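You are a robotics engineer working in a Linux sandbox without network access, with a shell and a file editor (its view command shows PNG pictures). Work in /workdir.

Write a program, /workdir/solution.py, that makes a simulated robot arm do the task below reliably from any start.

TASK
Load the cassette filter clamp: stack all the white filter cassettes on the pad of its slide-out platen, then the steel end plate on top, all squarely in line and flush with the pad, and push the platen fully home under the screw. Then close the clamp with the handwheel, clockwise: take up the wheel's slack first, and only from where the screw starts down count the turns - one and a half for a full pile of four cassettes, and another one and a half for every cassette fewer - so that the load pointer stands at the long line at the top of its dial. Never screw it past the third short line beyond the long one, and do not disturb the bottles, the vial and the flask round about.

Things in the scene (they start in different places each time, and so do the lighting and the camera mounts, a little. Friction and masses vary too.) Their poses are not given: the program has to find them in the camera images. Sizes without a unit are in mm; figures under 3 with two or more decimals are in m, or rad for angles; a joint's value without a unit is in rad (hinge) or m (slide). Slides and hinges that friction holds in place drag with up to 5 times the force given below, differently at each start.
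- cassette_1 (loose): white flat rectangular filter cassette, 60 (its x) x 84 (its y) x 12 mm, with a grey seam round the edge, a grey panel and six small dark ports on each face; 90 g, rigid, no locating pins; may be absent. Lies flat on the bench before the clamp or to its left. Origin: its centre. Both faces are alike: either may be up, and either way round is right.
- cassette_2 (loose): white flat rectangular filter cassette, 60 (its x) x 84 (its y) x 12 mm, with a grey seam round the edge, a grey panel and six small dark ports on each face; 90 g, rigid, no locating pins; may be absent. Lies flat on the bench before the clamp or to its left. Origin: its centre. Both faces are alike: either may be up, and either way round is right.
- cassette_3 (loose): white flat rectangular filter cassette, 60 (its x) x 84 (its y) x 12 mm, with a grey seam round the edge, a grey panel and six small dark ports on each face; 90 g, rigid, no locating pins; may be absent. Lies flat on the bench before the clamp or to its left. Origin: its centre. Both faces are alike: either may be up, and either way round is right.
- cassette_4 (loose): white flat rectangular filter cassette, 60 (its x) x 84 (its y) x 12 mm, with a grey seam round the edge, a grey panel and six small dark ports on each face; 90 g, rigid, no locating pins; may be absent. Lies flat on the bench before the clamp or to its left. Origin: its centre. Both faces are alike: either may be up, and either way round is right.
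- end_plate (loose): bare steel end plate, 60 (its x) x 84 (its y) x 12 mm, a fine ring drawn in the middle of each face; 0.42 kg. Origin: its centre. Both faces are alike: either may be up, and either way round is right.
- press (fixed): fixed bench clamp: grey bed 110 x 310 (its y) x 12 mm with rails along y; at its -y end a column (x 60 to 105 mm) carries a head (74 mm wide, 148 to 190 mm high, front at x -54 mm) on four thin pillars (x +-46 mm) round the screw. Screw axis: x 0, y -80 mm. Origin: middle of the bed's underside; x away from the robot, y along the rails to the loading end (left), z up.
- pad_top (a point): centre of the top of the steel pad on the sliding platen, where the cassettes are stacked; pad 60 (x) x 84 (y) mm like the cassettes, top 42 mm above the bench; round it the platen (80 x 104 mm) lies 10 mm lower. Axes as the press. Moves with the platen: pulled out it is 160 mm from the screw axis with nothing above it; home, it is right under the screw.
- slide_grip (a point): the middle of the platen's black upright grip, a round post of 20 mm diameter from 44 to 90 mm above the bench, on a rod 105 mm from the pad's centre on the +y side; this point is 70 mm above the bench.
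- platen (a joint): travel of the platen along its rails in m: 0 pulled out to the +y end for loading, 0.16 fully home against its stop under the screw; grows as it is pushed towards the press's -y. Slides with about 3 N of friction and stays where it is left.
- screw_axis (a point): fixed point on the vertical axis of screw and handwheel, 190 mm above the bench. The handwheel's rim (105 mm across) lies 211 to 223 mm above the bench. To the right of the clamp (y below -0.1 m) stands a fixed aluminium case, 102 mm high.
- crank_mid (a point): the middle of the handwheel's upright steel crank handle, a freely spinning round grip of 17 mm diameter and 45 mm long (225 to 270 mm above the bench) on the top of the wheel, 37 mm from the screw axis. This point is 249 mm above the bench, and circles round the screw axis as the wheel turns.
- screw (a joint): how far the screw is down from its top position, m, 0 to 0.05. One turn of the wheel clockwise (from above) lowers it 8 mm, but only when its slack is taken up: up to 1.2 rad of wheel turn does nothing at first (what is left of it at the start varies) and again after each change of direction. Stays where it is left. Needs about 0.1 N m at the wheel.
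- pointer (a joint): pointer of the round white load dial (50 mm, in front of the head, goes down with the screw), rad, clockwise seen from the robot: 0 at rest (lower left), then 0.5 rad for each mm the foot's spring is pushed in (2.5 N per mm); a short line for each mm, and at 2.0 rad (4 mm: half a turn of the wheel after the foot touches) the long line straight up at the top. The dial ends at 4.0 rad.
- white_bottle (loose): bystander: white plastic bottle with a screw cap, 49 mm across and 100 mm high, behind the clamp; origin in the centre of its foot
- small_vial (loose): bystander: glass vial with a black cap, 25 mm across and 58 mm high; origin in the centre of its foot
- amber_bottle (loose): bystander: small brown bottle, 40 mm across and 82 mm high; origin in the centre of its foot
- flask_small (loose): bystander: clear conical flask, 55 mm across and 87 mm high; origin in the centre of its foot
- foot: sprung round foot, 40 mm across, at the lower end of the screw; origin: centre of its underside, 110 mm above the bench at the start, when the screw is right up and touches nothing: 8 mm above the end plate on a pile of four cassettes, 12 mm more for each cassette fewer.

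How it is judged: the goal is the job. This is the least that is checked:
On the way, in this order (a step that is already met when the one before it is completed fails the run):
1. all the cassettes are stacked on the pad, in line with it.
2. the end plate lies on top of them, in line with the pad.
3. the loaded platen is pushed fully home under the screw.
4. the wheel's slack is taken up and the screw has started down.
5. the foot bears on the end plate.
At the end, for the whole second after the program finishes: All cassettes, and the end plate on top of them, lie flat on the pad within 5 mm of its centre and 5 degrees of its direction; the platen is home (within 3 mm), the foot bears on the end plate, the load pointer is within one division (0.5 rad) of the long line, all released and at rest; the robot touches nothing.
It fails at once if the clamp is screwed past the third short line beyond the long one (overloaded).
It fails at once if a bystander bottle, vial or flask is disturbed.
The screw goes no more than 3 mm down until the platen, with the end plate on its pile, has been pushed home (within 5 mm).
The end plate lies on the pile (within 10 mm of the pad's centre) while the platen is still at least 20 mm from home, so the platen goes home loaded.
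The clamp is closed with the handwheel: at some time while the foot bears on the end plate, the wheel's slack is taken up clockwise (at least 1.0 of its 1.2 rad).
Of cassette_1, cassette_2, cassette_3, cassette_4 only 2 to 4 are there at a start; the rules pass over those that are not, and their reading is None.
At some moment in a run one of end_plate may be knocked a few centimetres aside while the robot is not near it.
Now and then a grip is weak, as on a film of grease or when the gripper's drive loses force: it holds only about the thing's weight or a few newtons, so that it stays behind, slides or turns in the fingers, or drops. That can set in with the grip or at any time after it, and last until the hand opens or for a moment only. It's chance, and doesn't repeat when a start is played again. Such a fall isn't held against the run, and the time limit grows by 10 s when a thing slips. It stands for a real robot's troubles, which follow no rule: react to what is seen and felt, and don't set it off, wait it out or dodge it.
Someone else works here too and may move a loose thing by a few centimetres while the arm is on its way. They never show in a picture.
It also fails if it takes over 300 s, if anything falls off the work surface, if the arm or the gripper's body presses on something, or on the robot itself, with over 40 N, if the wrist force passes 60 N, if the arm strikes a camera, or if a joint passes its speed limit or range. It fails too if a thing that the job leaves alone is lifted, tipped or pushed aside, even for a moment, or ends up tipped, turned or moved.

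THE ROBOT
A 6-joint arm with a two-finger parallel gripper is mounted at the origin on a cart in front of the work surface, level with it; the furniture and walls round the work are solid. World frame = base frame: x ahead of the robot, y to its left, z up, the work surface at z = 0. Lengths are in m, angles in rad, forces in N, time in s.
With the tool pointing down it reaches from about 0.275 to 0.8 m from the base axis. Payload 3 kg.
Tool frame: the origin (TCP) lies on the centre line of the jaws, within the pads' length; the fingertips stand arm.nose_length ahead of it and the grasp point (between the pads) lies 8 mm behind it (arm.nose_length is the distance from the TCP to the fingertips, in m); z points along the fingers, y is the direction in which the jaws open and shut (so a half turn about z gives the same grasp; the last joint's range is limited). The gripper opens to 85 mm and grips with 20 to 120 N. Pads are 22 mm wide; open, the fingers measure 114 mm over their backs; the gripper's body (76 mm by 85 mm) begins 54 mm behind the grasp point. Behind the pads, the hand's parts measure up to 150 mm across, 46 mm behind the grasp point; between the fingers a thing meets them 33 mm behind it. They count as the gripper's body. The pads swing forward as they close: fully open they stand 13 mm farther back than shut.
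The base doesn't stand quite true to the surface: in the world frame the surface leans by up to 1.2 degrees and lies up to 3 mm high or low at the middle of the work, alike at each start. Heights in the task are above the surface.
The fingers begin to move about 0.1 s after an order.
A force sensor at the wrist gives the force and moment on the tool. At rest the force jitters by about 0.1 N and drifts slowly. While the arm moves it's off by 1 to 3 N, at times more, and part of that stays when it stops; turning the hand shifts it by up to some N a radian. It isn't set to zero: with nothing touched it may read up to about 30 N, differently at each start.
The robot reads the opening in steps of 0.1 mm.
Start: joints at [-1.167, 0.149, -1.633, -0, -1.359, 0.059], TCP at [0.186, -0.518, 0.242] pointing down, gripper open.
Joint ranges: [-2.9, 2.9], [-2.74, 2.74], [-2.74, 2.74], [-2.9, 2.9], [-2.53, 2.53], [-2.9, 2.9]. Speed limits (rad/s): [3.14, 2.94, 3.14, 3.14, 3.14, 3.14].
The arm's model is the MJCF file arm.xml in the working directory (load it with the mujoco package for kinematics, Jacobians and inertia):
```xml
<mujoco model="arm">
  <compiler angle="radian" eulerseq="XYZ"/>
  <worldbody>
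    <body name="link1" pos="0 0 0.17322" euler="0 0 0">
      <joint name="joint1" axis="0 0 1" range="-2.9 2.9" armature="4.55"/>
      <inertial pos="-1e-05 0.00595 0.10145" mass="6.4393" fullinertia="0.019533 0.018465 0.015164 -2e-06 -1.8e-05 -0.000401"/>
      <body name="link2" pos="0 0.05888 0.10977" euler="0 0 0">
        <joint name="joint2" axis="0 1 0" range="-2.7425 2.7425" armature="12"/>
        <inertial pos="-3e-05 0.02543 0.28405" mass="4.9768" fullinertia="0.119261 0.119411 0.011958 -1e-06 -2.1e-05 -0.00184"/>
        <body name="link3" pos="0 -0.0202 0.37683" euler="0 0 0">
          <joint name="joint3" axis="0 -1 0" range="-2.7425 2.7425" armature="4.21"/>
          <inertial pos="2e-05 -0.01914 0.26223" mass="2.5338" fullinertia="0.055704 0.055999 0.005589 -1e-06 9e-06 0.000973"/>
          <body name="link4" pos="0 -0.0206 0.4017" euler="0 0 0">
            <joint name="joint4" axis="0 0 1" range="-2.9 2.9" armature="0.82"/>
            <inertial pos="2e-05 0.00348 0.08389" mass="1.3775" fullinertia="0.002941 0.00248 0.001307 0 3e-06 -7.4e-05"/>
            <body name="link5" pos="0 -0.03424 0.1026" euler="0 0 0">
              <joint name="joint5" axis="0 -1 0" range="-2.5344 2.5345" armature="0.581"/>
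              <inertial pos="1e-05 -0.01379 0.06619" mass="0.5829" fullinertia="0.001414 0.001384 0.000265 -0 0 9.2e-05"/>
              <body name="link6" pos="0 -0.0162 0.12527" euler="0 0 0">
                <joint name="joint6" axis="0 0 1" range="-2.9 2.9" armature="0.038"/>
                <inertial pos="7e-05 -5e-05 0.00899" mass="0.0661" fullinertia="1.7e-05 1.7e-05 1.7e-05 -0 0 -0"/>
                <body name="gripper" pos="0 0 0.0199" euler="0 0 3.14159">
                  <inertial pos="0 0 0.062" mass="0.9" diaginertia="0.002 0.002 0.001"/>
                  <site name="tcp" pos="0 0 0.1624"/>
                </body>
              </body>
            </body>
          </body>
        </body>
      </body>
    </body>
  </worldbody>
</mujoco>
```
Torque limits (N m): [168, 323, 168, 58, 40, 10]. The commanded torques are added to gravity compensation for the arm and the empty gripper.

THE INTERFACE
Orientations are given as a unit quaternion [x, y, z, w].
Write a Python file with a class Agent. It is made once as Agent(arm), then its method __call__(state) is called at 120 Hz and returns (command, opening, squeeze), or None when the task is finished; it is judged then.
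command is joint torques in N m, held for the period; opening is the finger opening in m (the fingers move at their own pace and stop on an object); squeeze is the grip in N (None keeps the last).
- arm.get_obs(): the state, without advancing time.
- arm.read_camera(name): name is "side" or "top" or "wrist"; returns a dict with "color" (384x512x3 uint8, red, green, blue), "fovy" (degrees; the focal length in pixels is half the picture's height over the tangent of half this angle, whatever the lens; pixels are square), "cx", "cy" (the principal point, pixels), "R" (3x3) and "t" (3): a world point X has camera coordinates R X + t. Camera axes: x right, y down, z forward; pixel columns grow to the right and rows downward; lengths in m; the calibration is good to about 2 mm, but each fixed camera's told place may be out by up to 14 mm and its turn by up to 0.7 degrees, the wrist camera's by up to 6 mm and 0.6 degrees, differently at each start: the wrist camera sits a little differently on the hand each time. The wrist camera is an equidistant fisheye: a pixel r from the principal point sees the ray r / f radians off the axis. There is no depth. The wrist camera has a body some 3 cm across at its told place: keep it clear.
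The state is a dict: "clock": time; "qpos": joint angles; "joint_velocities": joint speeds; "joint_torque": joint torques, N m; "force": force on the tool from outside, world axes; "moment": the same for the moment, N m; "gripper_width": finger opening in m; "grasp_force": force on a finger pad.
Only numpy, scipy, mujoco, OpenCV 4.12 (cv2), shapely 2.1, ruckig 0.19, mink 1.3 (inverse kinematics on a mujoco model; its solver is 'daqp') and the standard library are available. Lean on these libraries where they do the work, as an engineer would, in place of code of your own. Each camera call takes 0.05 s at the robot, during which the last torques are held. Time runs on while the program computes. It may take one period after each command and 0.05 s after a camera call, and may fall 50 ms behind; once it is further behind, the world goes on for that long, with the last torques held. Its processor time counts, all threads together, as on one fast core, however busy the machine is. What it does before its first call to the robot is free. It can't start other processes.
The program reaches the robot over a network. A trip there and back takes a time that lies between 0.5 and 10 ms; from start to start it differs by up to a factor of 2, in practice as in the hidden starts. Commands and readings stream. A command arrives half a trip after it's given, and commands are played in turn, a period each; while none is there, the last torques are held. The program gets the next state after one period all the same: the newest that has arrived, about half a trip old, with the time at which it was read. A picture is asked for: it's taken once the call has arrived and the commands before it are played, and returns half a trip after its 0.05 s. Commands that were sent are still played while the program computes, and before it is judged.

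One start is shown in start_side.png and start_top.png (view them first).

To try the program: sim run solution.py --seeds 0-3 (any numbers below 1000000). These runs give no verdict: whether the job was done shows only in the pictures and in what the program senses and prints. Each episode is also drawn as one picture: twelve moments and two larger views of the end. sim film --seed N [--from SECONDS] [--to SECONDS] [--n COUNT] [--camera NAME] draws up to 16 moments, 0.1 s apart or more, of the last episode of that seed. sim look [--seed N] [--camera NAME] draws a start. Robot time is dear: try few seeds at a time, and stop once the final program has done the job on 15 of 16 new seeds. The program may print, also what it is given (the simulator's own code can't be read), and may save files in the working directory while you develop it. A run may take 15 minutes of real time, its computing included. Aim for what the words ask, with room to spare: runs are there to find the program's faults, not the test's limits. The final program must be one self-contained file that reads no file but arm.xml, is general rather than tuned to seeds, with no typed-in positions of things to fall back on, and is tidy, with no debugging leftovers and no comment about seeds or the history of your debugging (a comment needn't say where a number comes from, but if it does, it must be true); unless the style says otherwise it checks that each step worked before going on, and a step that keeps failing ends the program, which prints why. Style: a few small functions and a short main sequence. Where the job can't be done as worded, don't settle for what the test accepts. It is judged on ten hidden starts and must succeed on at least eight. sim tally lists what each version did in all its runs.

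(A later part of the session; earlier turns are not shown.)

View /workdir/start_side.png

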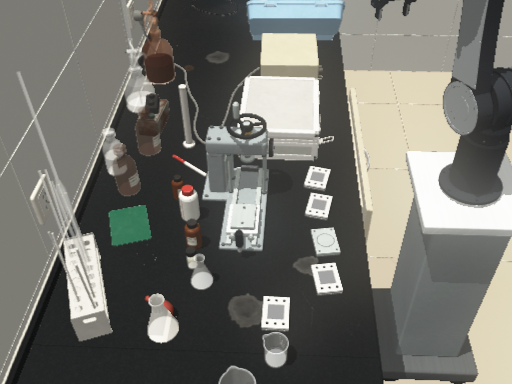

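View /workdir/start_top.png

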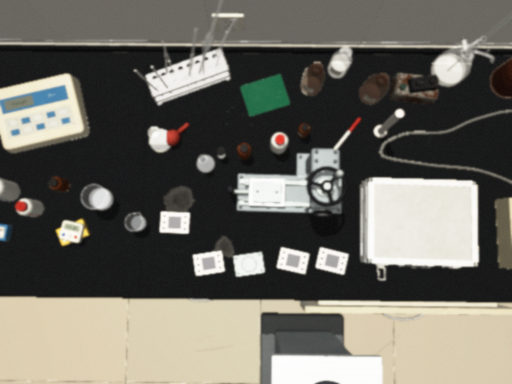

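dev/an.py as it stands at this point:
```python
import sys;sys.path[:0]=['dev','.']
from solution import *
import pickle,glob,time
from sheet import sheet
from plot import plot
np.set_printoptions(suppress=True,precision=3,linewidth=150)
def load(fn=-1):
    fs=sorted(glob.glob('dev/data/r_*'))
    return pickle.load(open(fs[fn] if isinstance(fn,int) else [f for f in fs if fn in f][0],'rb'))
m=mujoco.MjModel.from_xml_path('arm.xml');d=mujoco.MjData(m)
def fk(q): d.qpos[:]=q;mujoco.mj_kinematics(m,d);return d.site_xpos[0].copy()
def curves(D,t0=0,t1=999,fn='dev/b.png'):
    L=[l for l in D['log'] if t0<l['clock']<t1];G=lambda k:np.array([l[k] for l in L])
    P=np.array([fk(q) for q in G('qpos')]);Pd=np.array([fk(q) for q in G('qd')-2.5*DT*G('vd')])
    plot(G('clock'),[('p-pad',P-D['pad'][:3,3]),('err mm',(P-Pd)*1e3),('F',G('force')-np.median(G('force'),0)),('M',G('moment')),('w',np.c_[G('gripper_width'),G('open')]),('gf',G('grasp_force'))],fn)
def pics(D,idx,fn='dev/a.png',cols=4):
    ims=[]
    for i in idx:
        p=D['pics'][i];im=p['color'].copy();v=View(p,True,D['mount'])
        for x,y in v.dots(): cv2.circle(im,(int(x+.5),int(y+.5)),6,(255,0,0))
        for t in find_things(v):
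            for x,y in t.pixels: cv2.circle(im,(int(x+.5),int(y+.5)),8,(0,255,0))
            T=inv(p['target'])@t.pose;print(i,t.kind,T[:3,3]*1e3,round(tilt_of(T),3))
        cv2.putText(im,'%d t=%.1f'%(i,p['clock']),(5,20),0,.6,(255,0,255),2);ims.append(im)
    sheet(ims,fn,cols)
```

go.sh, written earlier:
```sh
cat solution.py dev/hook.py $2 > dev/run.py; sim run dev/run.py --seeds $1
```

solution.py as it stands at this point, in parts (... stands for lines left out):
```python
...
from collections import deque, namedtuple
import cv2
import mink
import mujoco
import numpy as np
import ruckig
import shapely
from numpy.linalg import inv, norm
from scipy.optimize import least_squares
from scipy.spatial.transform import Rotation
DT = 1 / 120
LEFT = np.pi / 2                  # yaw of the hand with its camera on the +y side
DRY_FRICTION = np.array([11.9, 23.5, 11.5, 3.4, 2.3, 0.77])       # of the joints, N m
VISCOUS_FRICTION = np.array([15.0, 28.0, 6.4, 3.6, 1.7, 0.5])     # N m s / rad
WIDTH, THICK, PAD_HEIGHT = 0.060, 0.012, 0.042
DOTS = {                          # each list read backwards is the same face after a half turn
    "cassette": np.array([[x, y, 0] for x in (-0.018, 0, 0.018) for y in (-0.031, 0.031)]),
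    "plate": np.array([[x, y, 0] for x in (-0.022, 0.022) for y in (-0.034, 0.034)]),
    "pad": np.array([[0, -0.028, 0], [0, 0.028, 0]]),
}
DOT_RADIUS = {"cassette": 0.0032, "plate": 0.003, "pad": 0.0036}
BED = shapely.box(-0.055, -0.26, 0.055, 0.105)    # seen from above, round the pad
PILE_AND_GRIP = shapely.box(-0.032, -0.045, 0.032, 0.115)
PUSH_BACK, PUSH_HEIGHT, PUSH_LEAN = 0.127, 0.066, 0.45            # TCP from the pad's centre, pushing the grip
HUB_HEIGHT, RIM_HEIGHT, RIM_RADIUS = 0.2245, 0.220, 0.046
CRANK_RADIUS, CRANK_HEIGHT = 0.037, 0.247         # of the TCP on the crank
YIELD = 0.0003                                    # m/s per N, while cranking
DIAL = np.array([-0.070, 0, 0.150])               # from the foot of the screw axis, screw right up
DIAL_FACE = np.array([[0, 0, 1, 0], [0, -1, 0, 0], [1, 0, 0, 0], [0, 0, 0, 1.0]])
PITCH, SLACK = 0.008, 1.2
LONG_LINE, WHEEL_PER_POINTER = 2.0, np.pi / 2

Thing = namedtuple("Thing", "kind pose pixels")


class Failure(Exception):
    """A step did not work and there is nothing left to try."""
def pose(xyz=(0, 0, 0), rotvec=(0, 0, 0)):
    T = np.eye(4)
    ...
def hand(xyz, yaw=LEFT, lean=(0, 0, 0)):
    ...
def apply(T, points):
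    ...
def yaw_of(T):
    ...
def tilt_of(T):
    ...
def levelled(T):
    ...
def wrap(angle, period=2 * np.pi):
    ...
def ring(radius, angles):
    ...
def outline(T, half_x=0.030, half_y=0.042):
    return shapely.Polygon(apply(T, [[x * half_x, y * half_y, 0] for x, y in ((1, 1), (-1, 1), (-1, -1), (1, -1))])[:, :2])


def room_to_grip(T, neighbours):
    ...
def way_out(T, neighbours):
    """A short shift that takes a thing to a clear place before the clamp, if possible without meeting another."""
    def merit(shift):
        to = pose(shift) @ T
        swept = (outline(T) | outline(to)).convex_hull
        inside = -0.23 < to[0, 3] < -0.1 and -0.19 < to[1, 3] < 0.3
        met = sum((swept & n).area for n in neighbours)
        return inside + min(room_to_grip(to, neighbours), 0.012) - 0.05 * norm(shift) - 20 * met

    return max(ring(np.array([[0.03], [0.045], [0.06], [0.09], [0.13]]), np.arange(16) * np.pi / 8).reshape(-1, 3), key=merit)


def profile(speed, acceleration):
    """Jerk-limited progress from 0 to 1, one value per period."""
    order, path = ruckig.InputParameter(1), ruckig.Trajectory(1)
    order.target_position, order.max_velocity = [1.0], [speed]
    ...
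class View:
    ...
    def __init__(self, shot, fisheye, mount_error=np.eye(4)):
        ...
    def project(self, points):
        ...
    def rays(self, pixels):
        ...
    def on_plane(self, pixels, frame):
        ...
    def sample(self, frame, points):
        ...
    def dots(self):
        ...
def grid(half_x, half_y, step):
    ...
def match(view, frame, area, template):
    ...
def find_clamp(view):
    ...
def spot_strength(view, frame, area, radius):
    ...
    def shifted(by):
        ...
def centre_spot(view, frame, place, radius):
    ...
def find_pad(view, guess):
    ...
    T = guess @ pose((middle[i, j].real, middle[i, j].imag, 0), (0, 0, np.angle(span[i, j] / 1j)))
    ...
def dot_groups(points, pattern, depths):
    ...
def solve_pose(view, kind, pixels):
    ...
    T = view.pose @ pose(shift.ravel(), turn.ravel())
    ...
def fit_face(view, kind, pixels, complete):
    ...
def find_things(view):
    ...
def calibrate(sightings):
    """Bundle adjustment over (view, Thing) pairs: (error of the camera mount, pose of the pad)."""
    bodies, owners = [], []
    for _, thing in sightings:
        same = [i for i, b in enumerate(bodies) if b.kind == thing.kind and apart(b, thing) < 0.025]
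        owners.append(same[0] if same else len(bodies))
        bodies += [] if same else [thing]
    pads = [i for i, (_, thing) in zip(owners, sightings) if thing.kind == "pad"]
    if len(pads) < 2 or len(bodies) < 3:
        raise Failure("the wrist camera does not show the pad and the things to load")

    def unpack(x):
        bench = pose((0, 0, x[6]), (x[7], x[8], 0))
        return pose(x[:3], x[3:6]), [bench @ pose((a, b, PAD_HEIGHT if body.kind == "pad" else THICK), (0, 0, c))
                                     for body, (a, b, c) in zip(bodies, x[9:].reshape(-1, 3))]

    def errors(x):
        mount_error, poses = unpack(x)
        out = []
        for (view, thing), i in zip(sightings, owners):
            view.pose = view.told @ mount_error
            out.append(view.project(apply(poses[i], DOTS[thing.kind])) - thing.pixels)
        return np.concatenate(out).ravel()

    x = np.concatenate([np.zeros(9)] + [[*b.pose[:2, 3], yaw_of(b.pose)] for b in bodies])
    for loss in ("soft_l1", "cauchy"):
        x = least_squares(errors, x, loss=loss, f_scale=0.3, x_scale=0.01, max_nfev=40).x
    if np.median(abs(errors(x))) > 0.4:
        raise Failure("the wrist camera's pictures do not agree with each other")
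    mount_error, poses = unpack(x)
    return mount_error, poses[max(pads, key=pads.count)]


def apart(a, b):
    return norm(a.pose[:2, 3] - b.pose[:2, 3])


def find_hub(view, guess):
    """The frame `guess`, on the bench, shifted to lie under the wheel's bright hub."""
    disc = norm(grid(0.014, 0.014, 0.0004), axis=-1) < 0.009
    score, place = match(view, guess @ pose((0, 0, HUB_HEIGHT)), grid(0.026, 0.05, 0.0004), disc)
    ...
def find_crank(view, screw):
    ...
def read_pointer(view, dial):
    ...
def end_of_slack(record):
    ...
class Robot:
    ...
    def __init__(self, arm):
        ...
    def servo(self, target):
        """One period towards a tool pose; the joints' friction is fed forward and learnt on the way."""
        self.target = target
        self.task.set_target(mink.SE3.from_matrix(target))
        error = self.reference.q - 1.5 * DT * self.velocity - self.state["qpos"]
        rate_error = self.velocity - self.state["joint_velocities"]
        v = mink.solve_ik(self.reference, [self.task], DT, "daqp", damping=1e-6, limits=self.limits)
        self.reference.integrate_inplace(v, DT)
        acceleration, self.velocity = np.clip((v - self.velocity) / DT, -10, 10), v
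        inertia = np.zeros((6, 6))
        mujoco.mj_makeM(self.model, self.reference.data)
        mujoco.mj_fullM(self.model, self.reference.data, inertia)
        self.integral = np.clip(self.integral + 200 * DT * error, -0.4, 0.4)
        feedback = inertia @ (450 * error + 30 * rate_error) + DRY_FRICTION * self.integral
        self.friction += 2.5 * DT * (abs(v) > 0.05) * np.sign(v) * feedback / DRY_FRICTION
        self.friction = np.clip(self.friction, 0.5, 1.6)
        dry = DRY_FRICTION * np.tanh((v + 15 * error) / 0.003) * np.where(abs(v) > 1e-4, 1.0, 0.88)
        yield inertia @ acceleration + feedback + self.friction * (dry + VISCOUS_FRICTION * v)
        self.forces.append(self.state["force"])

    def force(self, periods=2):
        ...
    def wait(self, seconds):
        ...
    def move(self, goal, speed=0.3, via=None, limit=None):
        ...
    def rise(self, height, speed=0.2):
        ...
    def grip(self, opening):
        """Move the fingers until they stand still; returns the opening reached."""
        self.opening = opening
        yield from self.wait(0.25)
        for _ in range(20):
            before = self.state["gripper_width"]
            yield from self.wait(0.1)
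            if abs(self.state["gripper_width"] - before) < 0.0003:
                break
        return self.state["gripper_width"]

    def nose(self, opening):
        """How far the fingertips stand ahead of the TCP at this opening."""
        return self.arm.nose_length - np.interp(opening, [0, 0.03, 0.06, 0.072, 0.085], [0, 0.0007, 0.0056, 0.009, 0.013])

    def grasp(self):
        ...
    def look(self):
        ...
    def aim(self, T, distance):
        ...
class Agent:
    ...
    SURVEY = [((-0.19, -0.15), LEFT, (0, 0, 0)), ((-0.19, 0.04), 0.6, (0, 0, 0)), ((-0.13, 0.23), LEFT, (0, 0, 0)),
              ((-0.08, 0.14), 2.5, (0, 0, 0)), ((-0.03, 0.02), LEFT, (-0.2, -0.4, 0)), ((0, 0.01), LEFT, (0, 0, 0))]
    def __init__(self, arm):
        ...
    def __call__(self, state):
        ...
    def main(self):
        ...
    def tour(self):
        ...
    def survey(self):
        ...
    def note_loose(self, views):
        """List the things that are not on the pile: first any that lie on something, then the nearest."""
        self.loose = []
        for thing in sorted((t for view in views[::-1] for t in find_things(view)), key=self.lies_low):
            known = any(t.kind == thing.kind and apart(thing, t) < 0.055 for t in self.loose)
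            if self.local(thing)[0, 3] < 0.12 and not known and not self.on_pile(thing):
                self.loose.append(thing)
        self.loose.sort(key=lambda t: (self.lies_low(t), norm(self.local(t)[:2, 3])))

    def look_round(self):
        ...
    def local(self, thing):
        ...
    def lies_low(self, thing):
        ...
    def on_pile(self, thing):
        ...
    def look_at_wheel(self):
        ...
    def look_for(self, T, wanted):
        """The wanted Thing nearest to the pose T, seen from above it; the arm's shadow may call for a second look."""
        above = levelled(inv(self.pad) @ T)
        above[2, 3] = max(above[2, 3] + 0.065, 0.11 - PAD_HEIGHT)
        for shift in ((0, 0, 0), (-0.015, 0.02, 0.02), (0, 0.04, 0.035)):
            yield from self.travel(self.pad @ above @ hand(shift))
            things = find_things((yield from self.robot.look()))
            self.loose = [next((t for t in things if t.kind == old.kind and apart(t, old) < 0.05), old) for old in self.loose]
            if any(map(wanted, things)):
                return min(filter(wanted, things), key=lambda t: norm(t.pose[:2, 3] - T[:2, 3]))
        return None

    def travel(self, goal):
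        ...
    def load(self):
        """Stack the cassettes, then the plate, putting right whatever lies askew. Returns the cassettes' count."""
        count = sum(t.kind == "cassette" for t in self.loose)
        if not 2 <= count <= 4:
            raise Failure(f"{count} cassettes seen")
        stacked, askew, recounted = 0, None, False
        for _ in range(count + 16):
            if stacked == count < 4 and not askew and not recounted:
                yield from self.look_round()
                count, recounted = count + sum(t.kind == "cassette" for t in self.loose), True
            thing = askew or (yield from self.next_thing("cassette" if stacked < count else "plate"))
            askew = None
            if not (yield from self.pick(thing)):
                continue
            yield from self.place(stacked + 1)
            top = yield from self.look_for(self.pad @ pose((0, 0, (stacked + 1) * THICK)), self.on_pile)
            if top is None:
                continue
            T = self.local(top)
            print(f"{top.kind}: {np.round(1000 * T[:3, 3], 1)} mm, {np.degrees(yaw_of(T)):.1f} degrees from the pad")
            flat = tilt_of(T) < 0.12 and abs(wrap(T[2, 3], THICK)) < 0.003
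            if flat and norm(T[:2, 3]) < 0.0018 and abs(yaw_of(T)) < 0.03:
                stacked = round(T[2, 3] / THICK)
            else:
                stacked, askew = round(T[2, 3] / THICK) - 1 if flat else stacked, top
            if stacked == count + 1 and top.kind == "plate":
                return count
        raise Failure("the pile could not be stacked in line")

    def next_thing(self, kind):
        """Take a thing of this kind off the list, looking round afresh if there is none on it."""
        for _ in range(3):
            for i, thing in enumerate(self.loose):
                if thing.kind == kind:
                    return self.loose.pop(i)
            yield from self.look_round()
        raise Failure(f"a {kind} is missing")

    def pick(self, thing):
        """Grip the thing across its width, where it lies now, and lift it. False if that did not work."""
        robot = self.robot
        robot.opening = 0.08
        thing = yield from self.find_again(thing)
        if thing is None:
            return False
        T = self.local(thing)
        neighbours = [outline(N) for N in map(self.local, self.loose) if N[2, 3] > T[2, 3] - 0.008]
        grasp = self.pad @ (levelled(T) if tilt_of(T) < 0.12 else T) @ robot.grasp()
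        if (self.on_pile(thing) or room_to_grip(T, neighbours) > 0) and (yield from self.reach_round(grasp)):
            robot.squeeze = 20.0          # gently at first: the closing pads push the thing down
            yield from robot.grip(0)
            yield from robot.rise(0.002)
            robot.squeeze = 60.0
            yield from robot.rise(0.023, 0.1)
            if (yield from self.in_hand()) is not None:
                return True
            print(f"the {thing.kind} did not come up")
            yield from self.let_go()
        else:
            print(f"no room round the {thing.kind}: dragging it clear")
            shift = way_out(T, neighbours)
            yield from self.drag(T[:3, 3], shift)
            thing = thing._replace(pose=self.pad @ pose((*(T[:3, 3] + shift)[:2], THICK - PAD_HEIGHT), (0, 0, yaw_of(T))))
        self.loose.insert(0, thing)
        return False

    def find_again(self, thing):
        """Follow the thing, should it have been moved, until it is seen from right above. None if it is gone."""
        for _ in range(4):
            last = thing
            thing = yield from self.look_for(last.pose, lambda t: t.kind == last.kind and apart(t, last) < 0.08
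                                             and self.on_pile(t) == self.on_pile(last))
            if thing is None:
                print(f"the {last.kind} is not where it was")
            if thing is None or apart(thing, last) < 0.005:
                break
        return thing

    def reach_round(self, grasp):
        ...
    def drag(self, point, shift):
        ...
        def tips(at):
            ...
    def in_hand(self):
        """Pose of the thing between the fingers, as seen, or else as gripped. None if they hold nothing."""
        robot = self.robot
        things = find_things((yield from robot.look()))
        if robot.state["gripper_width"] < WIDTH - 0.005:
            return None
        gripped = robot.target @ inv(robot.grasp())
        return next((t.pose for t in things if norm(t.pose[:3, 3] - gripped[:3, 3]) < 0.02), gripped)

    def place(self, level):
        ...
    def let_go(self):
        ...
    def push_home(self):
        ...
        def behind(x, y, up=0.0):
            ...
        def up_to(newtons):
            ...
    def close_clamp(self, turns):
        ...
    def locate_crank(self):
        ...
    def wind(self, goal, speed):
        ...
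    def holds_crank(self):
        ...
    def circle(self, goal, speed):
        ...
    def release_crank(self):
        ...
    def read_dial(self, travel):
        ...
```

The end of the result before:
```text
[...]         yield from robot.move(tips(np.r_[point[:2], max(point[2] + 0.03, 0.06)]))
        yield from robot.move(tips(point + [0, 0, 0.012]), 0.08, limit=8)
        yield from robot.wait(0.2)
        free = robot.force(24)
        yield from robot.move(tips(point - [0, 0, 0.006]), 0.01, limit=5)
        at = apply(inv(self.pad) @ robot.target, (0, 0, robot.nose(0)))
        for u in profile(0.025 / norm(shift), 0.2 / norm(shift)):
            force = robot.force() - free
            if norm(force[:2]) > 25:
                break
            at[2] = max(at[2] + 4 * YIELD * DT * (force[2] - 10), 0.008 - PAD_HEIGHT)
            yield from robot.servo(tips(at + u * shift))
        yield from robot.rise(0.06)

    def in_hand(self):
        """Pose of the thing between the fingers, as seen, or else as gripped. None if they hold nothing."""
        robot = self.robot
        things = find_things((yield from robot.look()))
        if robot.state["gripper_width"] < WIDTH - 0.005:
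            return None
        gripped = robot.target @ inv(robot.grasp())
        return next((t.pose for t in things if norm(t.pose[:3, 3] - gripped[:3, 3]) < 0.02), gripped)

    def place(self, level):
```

```bash
cd /workdir; python - <<'E'
s=open('solution.py').read()
def rep(a,b):
    global s
    assert a in s,a
    s=s.replace(a,b)
rep("(abs(v) > 0.05) * np.sign(v)","(abs(v) > 0.15) * np.sign(v)")
rep('''"""Move the fingers until they stand still; returns the opening reached."""''','''"""Move the fingers and wait until they stand still."""''')
rep('''                break
        return self.state["gripper_width"]
''','''                break
''')
rep('''        for _ in range(3):
            for i, thing in enumerate(self.loose):
                if thing.kind == kind:
                    return self.loose.pop(i)
            yield from self.look_round()
''','''        for afresh in (False, True, True):
            if afresh:
                yield from self.look_round()
            for i, thing in enumerate(self.loose):
                if thing.kind == kind:
                    return self.loose.pop(i)
''')
rep('''        return next((t.pose for t in things if norm(t.pose[:3, 3] - gripped[:3, 3]) < 0.02), gripped)''',
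'''        near = [t.pose for t in things if (abs(inv(gripped) @ t.pose)[:3, 3] < [0.006, 0.04, 0.014]).all()]
        return near[0] if near else gripped''')
rep('''            self.loose = [next((t for t in things if t.kind == old.kind and apart(t, old) < 0.05), old) for old in self.loose]
''','''            self.loose = [next((t for t in things if same(t, old, 0.05)), old) for old in self.loose]
''')
rep("known = any(t.kind == thing.kind and apart(thing, t) < 0.055 for t in self.loose)","known = any(same(thing, t, 0.055) for t in self.loose)")
rep('''        same = [i for i, b in enumerate(bodies) if b.kind == thing.kind and apart(b, thing) < 0.025]
        owners.append(same[0] if same else len(bodies))
        bodies += [] if same else [thing]
''','''        known = [i for i, body in enumerate(bodies) if same(body, thing, 0.025)]
        owners.append(known[0] if known else len(bodies))
        bodies += [] if known else [thing]
''')
rep('''def apart(a, b):
    return norm(a.pose[:2, 3] - b.pose[:2, 3])
''','''def same(a, b, within):
    """Whether two sightings are of one kind and lie within this distance, seen from above."""
    return a.kind == b.kind and norm(a.pose[:2, 3] - b.pose[:2, 3]) < within
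''')
rep('''            thing = yield from self.look_for(last.pose, lambda t: t.kind == last.kind and apart(t, last) < 0.08
                                             and self.on_pile(t) == self.on_pile(last))
''','''            thing = yield from self.look_for(
                last.pose, lambda t: same(t, last, 0.08) and self.on_pile(t) == self.on_pile(last))
''')
rep("apart(thing, last) < 0.005","same(thing, last, 0.005)")
rep('''            thing = thing._replace(pose=self.pad @ pose((*(T[:3, 3] + shift)[:2], THICK - PAD_HEIGHT), (0, 0, yaw_of(T))))
''','''            thing = thing._replace(pose=self.pad @ pose(shift) @ levelled(T))
''')
rep('''            if flat and norm(T[:2, 3]) < 0.0018 and abs(yaw_of(T)) < 0.03:
                stacked = round(T[2, 3] / THICK)
            else:
                stacked, askew = round(T[2, 3] / THICK) - 1 if flat else stacked, top
''','''            if not (flat and norm(T[:2, 3]) < 0.0018 and abs(yaw_of(T)) < 0.03):
                askew = top
            if flat:
                stacked = round(T[2, 3] / THICK) - bool(askew)
''')
rep('''    return shapely.Polygon(apply(T, [[x * half_x, y * half_y, 0] for x, y in ((1, 1), (-1, 1), (-1, -1), (1, -1))])[:, :2])
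''','''    corners = [[x * half_x, y * half_y, 0] for x, y in ((1, 1), (-1, 1), (-1, -1), (1, -1))]
    return shapely.Polygon(apply(T, corners)[:, :2])
''')
rep('''    return max(ring(np.array([[0.03], [0.045], [0.06], [0.09], [0.13]]), np.arange(16) * np.pi / 8).reshape(-1, 3), key=merit)
''','''    shifts = ring(np.array([[0.03], [0.045], [0.06], [0.09], [0.13]]), np.arange(16) * np.pi / 8)
    return max(shifts.reshape(-1, 3), key=merit)
''')
rep('''        return self.arm.nose_length - np.interp(opening, [0, 0.03, 0.06, 0.072, 0.085], [0, 0.0007, 0.0056, 0.009, 0.013])
''','''        return self.arm.nose_length - 0.013 * (opening / 0.085) ** 2.4
''')
rep("0.2245, 0.220, 0.046\n","0.2245, 0.220, 0.046         # of the handwheel\n")
rep("# m/s per N, while cranking","# m/s per N, where the hand gives way to a force")
rep("PITCH, SLACK = 0.008, 1.2\n","PITCH, SLACK = 0.008, 1.2                         # m per turn; rad of the wheel\n")
rep("[0, 0, 0, 1.0]])\nPITCH","[0, 0, 0, 1.0]])      # x up, y to the right\nPITCH")
open('solution.py','w').write(s)
E
grep -n apart solution.py; awk 'length>120' solution.py; python -c "import solution"; sim run solution.py --seeds 100-107
```

```text
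seed 100: ran (103.4 s, 1.21 s of it while the program computed)
  peaks (forces smoothed over 0.04 s; joint_speed as a share of its limit): {'wrist_N': 26.11, 'joint_speed': 0.63}; upsets: ['end_plate knocked at 20.6 s']
  printed:
    cassette: [ 0.1 -0.  11.9] mm, -0.0 degrees from the pad
    cassette: [ 0.1  0.  24. ] mm, -0.1 degrees from the pad
    cassette: [ 0.2  0.  36. ] mm, 0.1 degrees from the pad
    plate: [-0.2 -0.2 48. ] mm, 0.1 degrees from the pad
    platen: stop felt -0.1 mm from where home should be
    slack: 0.35 rad; 3.0 turns from there
    pointer: -0.03 rad from the long line
seed 101: ran (101.07 s, 1.02 s of it while the program computed)
  peaks (forces smoothed over 0.04 s; joint_speed as a share of its limit): {'wrist_N': 25.64, 'joint_speed': 0.64}; upsets: ['end_plate knocked at 34.5 s']
  printed:
    cassette: [ 0.1  0.  11.8] mm, -0.0 degrees from the pad
    cassette: [ 0.   0.  23.8] mm, -0.1 degrees from the pad
    cassette: [ 0.2  0.1 35.8] mm, 0.0 degrees from the pad
    cassette: [ 0.3 -0.  48. ] mm, -0.1 degrees from the pad
    plate: [ 0.   0.1 60. ] mm, 0.0 degrees from the pad
    platen: stop felt 0.2 mm from where home should be
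    slack: 1.02 rad; 1.5 turns from there
    pointer: -0.03 rad from the long line
seed 102: ran (97.23 s, 1.02 s of it while the program computed)
  peaks (forces smoothed over 0.04 s; joint_speed as a share of its limit): {'wrist_N': 25.4, 'joint_speed': 0.63}; upsets: ['cassette_1 was moved 26 mm at 4.6 s', 'end_plate knocked at 68.5 s']
  printed:
    cassette: [ 0.1  0.1 11.9] mm, -0.0 degrees from the pad
    cassette: [ 0.2 -0.1 23.9] mm, 0.0 degrees from the pad
    plate: [-0.3 -0.2 36.1] mm, 0.1 degrees from the pad
    platen: stop felt -0.1 mm from where home should be
    slack: 0.72 rad; 4.5 turns from there
    pointer: -0.01 rad from the long line
seed 103: ran (97.67 s, 0.82 s of it while the program computed)
  peaks (forces smoothed over 0.04 s; joint_speed as a share of its limit): {'wrist_N': 25.75, 'joint_speed': 0.66}; upsets: ['cassette_2 was moved 18 mm at 3.0 s', 'end_plate knocked at 37.7 s']
  printed:
    cassette: [ 0.1 -0.3 10.9] mm, 0.0 degrees from the pad
    cassette: [ 0.1 -0.3 23.1] mm, -0.0 degrees from the pad
    plate: [ 0.1 -0.4 36. ] mm, 0.1 degrees from the pad
    platen: stop felt 0.3 mm from where home should be
    slack: 0.61 rad; 4.5 turns from there
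    pointer: -0.02 rad from the long line
seed 104: ran (100.3 s, 1.03 s of it while the program computed)
  peaks (forces smoothed over 0.04 s; joint_speed as a share of its limit): {'wrist_N': 26.37, 'joint_speed': 0.63}; upsets: ['end_plate knocked at 31.8 s']
  printed:
    cassette: [ 0.1  0.  11.7] mm, -0.1 degrees from the pad
    cassette: [ 0.2 -0.3 23.7] mm, 0.1 degrees from the pad
    cassette: [ 0.3 -0.  35.7] mm, -0.0 degrees from the pad
    cassette: [ 0.2 -0.2 47.6] mm, -0.0 degrees from the pad
    plate: [-0.1  0.2 60. ] mm, -0.2 degrees from the pad
    platen: stop felt -0.0 mm from where home should be
    slack: 0.86 rad; 1.5 turns from there
    pointer: -0.01 rad from the long line
seed 105: ran (15.13 s, 0.7 s of it while the program computed)
  peaks (forces smoothed over 0.04 s; joint_speed as a share of its limit): {'wrist_N': 0.97, 'joint_speed': 0.62}
  printed:
    Stopped: the handwheel's hub is not to be seen
seed 106: ran (98.68 s, 0.94 s of it while the program computed)
  peaks (forces smoothed over 0.04 s; joint_speed as a share of its limit): {'wrist_N': 26.04, 'joint_speed': 0.64}; upsets: ['end_plate knocked at 56.0 s']
  printed:
    cassette: [ 0.2 -0.1 11.9] mm, -0.1 degrees from the pad
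    cassette: [ 0.2 -0.2 23.8] mm, 0.1 degrees from the pad
    cassette: [ 0.4  0.1 36. ] mm, 0.0 degrees from the pad
    cassette: [ 0.3  0.  48. ] mm, 0.0 degrees from the pad
    plate: [ 0.  -0.2 59.9] mm, 0.0 degrees from the pad
    platen: stop felt 0.1 mm from where home should be
    slack: 0.59 rad; 1.5 turns from there
    pointer: -0.02 rad from the long line
seed 107: ran (97.73 s, 1.06 s of it while the program computed)
  peaks (forces smoothed over 0.04 s; joint_speed as a share of its limit): {'wrist_N': 25.54, 'joint_speed': 0.65}; upsets: ['end_plate knocked at 21.7 s']
  printed:
    cassette: [ 0.1  0.  11.7] mm, -0.0 degrees from the pad
    cassette: [ 0.2  0.1 23.7] mm, -0.1 degrees from the pad
    plate: [-0.1 -0.  35.7] mm, -0.1 degrees from the pad
    platen: stop felt 0.3 mm from where home should be
    slack: 0.62 rad; 4.5 turns from there
    pointer: -0.03 rad from the long line
seed 100 drawn, picture: /workdir/pics/film_24_100.png
seed 101 drawn, picture: /workdir/pics/film_24_101.png
seed 102 drawn, picture: /workdir/pics/film_24_102.png
seed 103 drawn, picture: /workdir/pics/film_24_103.png
seed 104 drawn, picture: /workdir/pics/film_24_104.png
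seed 105 drawn, picture: /workdir/pics/film_24_105.png
seed 106 drawn, picture: /workdir/pics/film_24_106.png
seed 107 drawn, picture: /workdir/pics/film_24_107.png
8 run
```

```bash
cd /workdir; sim film --seed 102 --from 54 --to 71 --n 16 --camera wrist; sim film --seed 105 --from 14 --to 15 --n 1 --camera wrist; sim film --seed 106 --from 54 --to 60 --n 4
```

View /workdir/pics/film_24_102.png

View /workdir/pics/film_24_105.png

```text
picture: /workdir/pics/part_1_102.png
picture: /workdir/pics/part_2_105.png
picture: /workdir/pics/part_3_106.png
```

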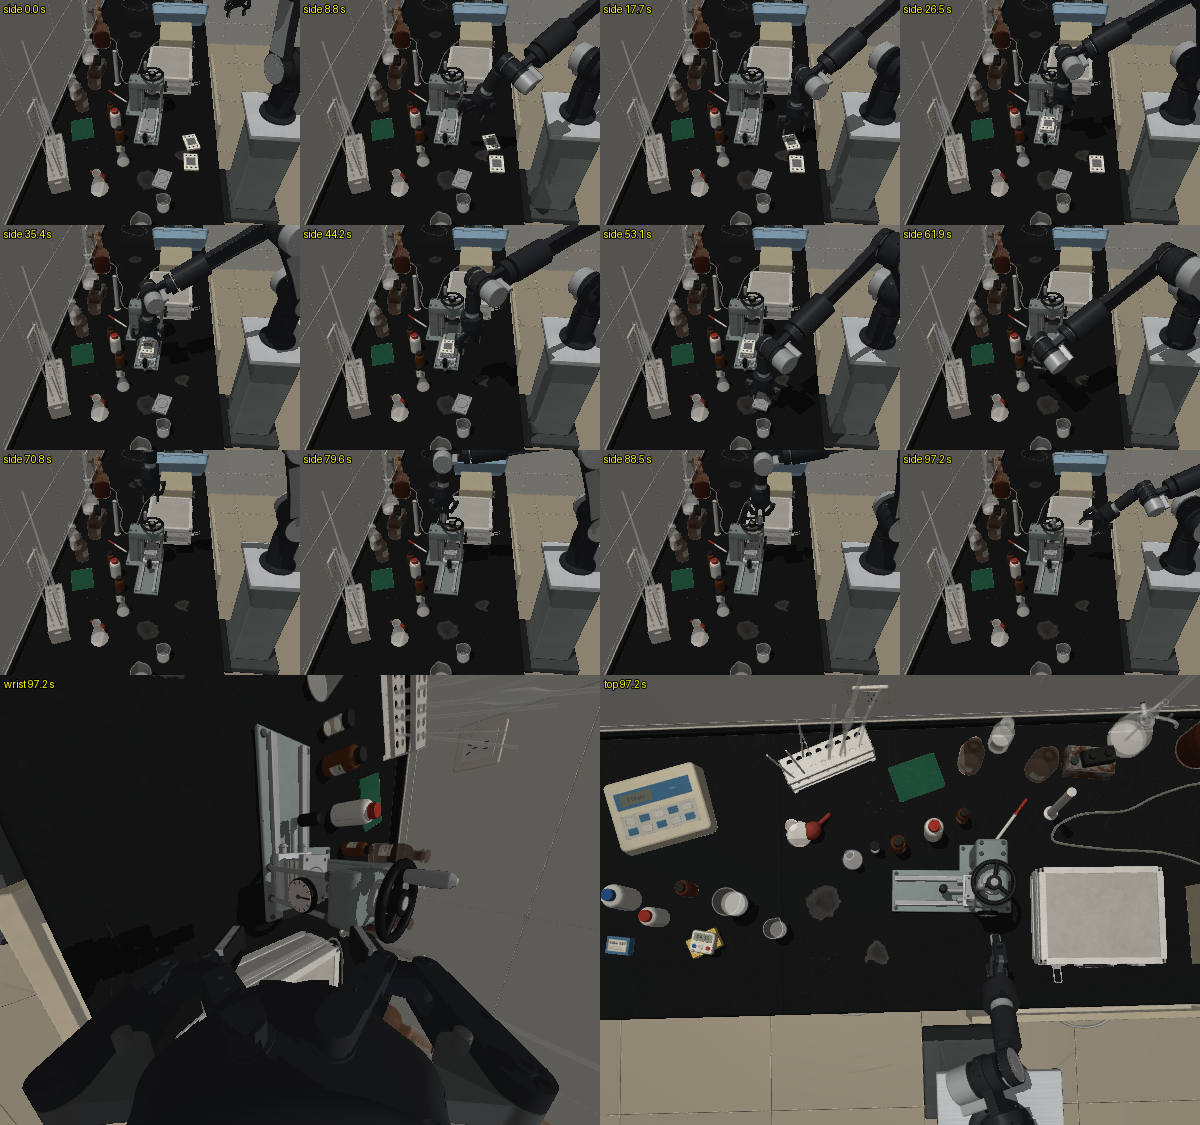

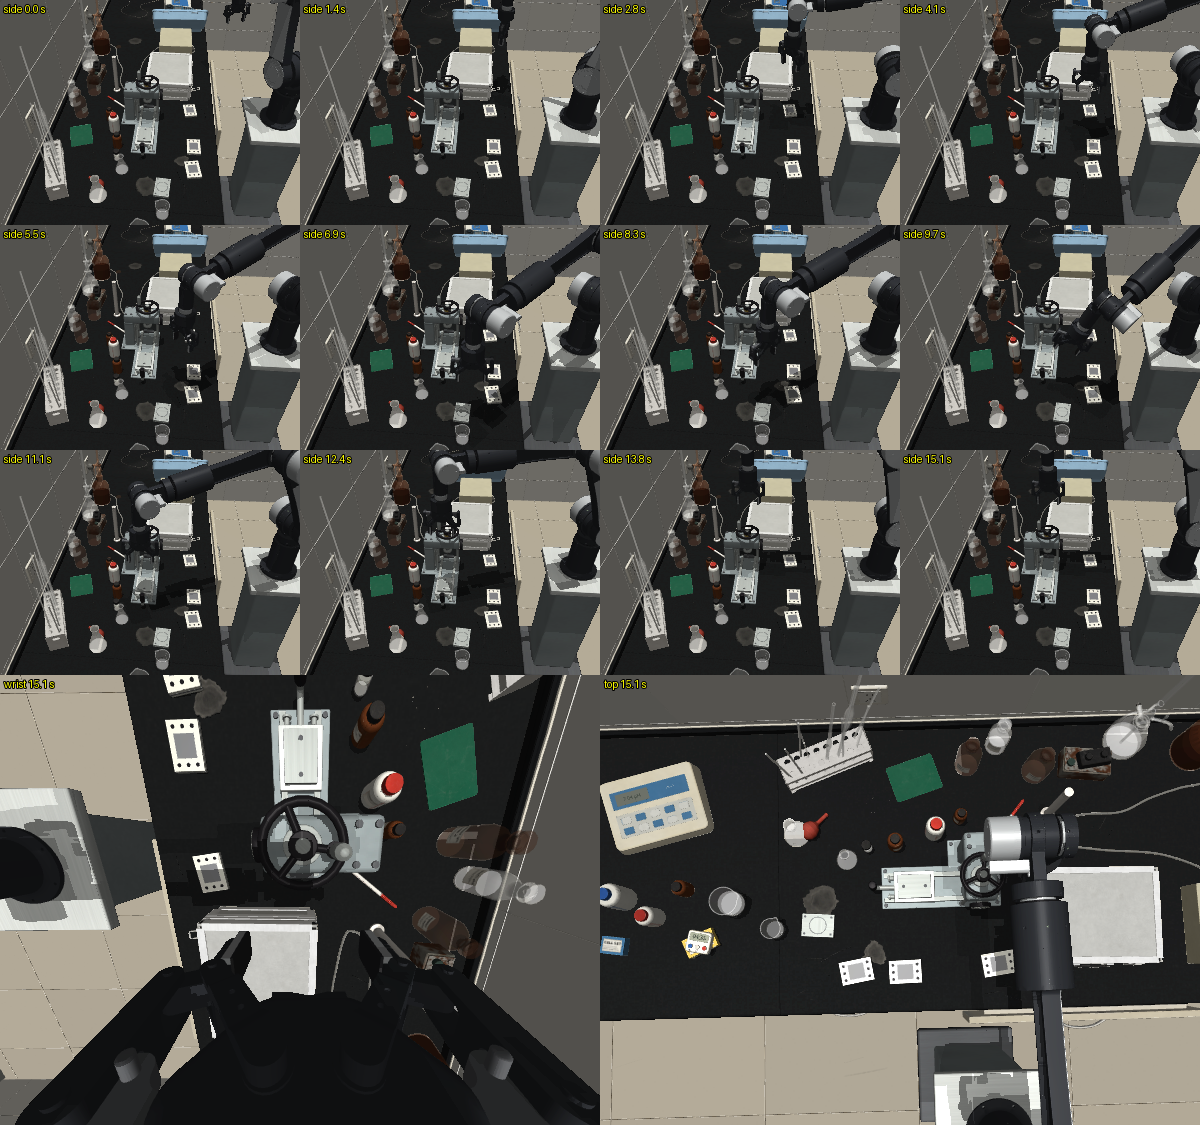

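```bash
cd /workdir; sh dev/go.sh 105 | head -5; cat > dev/t4.py <<'E'
import sys;sys.path.insert(0,'dev')
from an import *
ims=[]
for f in sorted(glob.glob('dev/data/r_*')):
    D=pickle.load(open(f,'rb'))
    if D['screw'] is None: continue
    g=D['pad']@pose((0,-.145,-.042));v=View(D['pics'][7],True,D['mount']);o=[]
    for h,lg in [(.014,0),(.0115,0),(.0115,1)]:
        area=grid(.022,.05,.0004);im=v.sample(g@pose((0,0,HUB_HEIGHT)),area);im=np.log(im+10) if lg else im
        r=cv2.matchTemplate(im,(norm(grid(h,h,.0004),axis=-1)<.009).astype('f'),cv2.TM_CCOEFF_NORMED);i,j=np.unravel_index(r.argmax(),r.shape);b=r.max();r[:,max(j-25,0):j+25]=0;o.append((round(float(b),2),round(float(r.max()),2)))
    print(f[-10:],o)
    for p in D['pics'][7:]:
        T=inv(D['screw'])@p['target'];v=View(p,True,D['mount'])
        if abs(T[2,3]-.32)<.002 and abs(T[1,3]+.072)<.002:
            a=np.radians(np.arange(360));rim=v.sample(D['screw']@pose((0,0,RIM_HEIGHT)),ring(RIM_RADIUS+np.array([[-.002],[0],[.002]]),a))
            plot(a*57.3/20,[(f[-10:],rim.min(0))],'dev/c.png',W=300,H=100);ims.append(cv2.imread('dev/c.png'))
        if .09<T[1,3]<.14 and T[2,3]>.2 and abs(T[0,3])<.003 and tilt_of(T)>.4:
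            for top in (.078,.09,.102):
                F=D['screw']@pose((0,0,top));area=grid(.04,.03,.0004)+[0,.034,0];S=spot_strength(v,F,area,.003)
                print('     home',top,[round(float(S[norm(area-d,axis=-1)<.003].max()),2) for d in DOTS['plate'][1::2]],np.percentile(cv2.dilate(S,np.ones((13,13))),[50,80,90]))
sheet(ims,'dev/a.png',6)
E
python dev/t4.py
```

View /workdir/dev/a.png

View /workdir/pics/part_1_102.png

```text
seed 105: ran (14.92 s, 0.48 s of it while the program computed)
  peaks (forces smoothed over 0.04 s; joint_speed as a share of its limit): {'wrist_N': 0.98, 'joint_speed': 0.62}
  printed:
    Stopped: the handwheel's hub is not to be seen
    dev/data/r_17992224160.pkl fric [1.01 1.02 1.01 1.07 0.99 1.01] mount [-4.   0.7  0.3]
199862.pkl [(0.83, 0.35), (0.91, 0.52), (0.92, 0.54)]
202365.pkl [(0.76, 0.45), (0.86, 0.51), (0.83, 0.52)]
204965.pkl [(0.85, 0.42), (0.95, 0.5), (0.96, 0.51)]
208201.pkl [(0.83, 0.35), (0.89, 0.43), (0.92, 0.48)]
     home 0.078 [0.31, 0.36] [0.177 0.349 0.398]
     home 0.09 [0.06, 0.06] [0.163 0.336 0.41 ]
     home 0.102 [0.76, 0.76] [0.162 0.337 0.568]
208247.pkl [(0.88, 0.58), (0.96, 0.62), (0.96, 0.58)]
     home 0.078 [0.39, 0.45] [0.278 0.413 0.472]
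     home 0.09 [0.28, 0.25] [0.258 0.409 0.473]
     home 0.102 [0.8, 0.78] [0.245 0.405 0.605]
208274.pkl [(0.94, 0.52), (0.96, 0.53), (0.95, 0.52)]
     home 0.078 [0.85, 0.86] [0.125 0.327 0.459]
     home 0.09 [0.0, 0.02] [0.148 0.386 0.516]
     home 0.102 [0.18, 0.17] [0.196 0.458 0.587]
210614.pkl [(0.76, 0.45), (0.94, 0.52), (0.93, 0.5)]
211065.pkl [(0.88, 0.62), (0.96, 0.64), (0.96, 0.6)]
216636.pkl [(0.86, 0.51), (0.96, 0.53), (0.95, 0.57)]
218151.pkl [(0.88, 0.46), (0.96, 0.46), (0.96, 0.45)]
219994.pkl [(0.89, 0.51), (0.96, 0.55), (0.95, 0.55)]
224160.pkl [(0.49, 0.46), (0.83, 0.58), (0.79, 0.56)]
```

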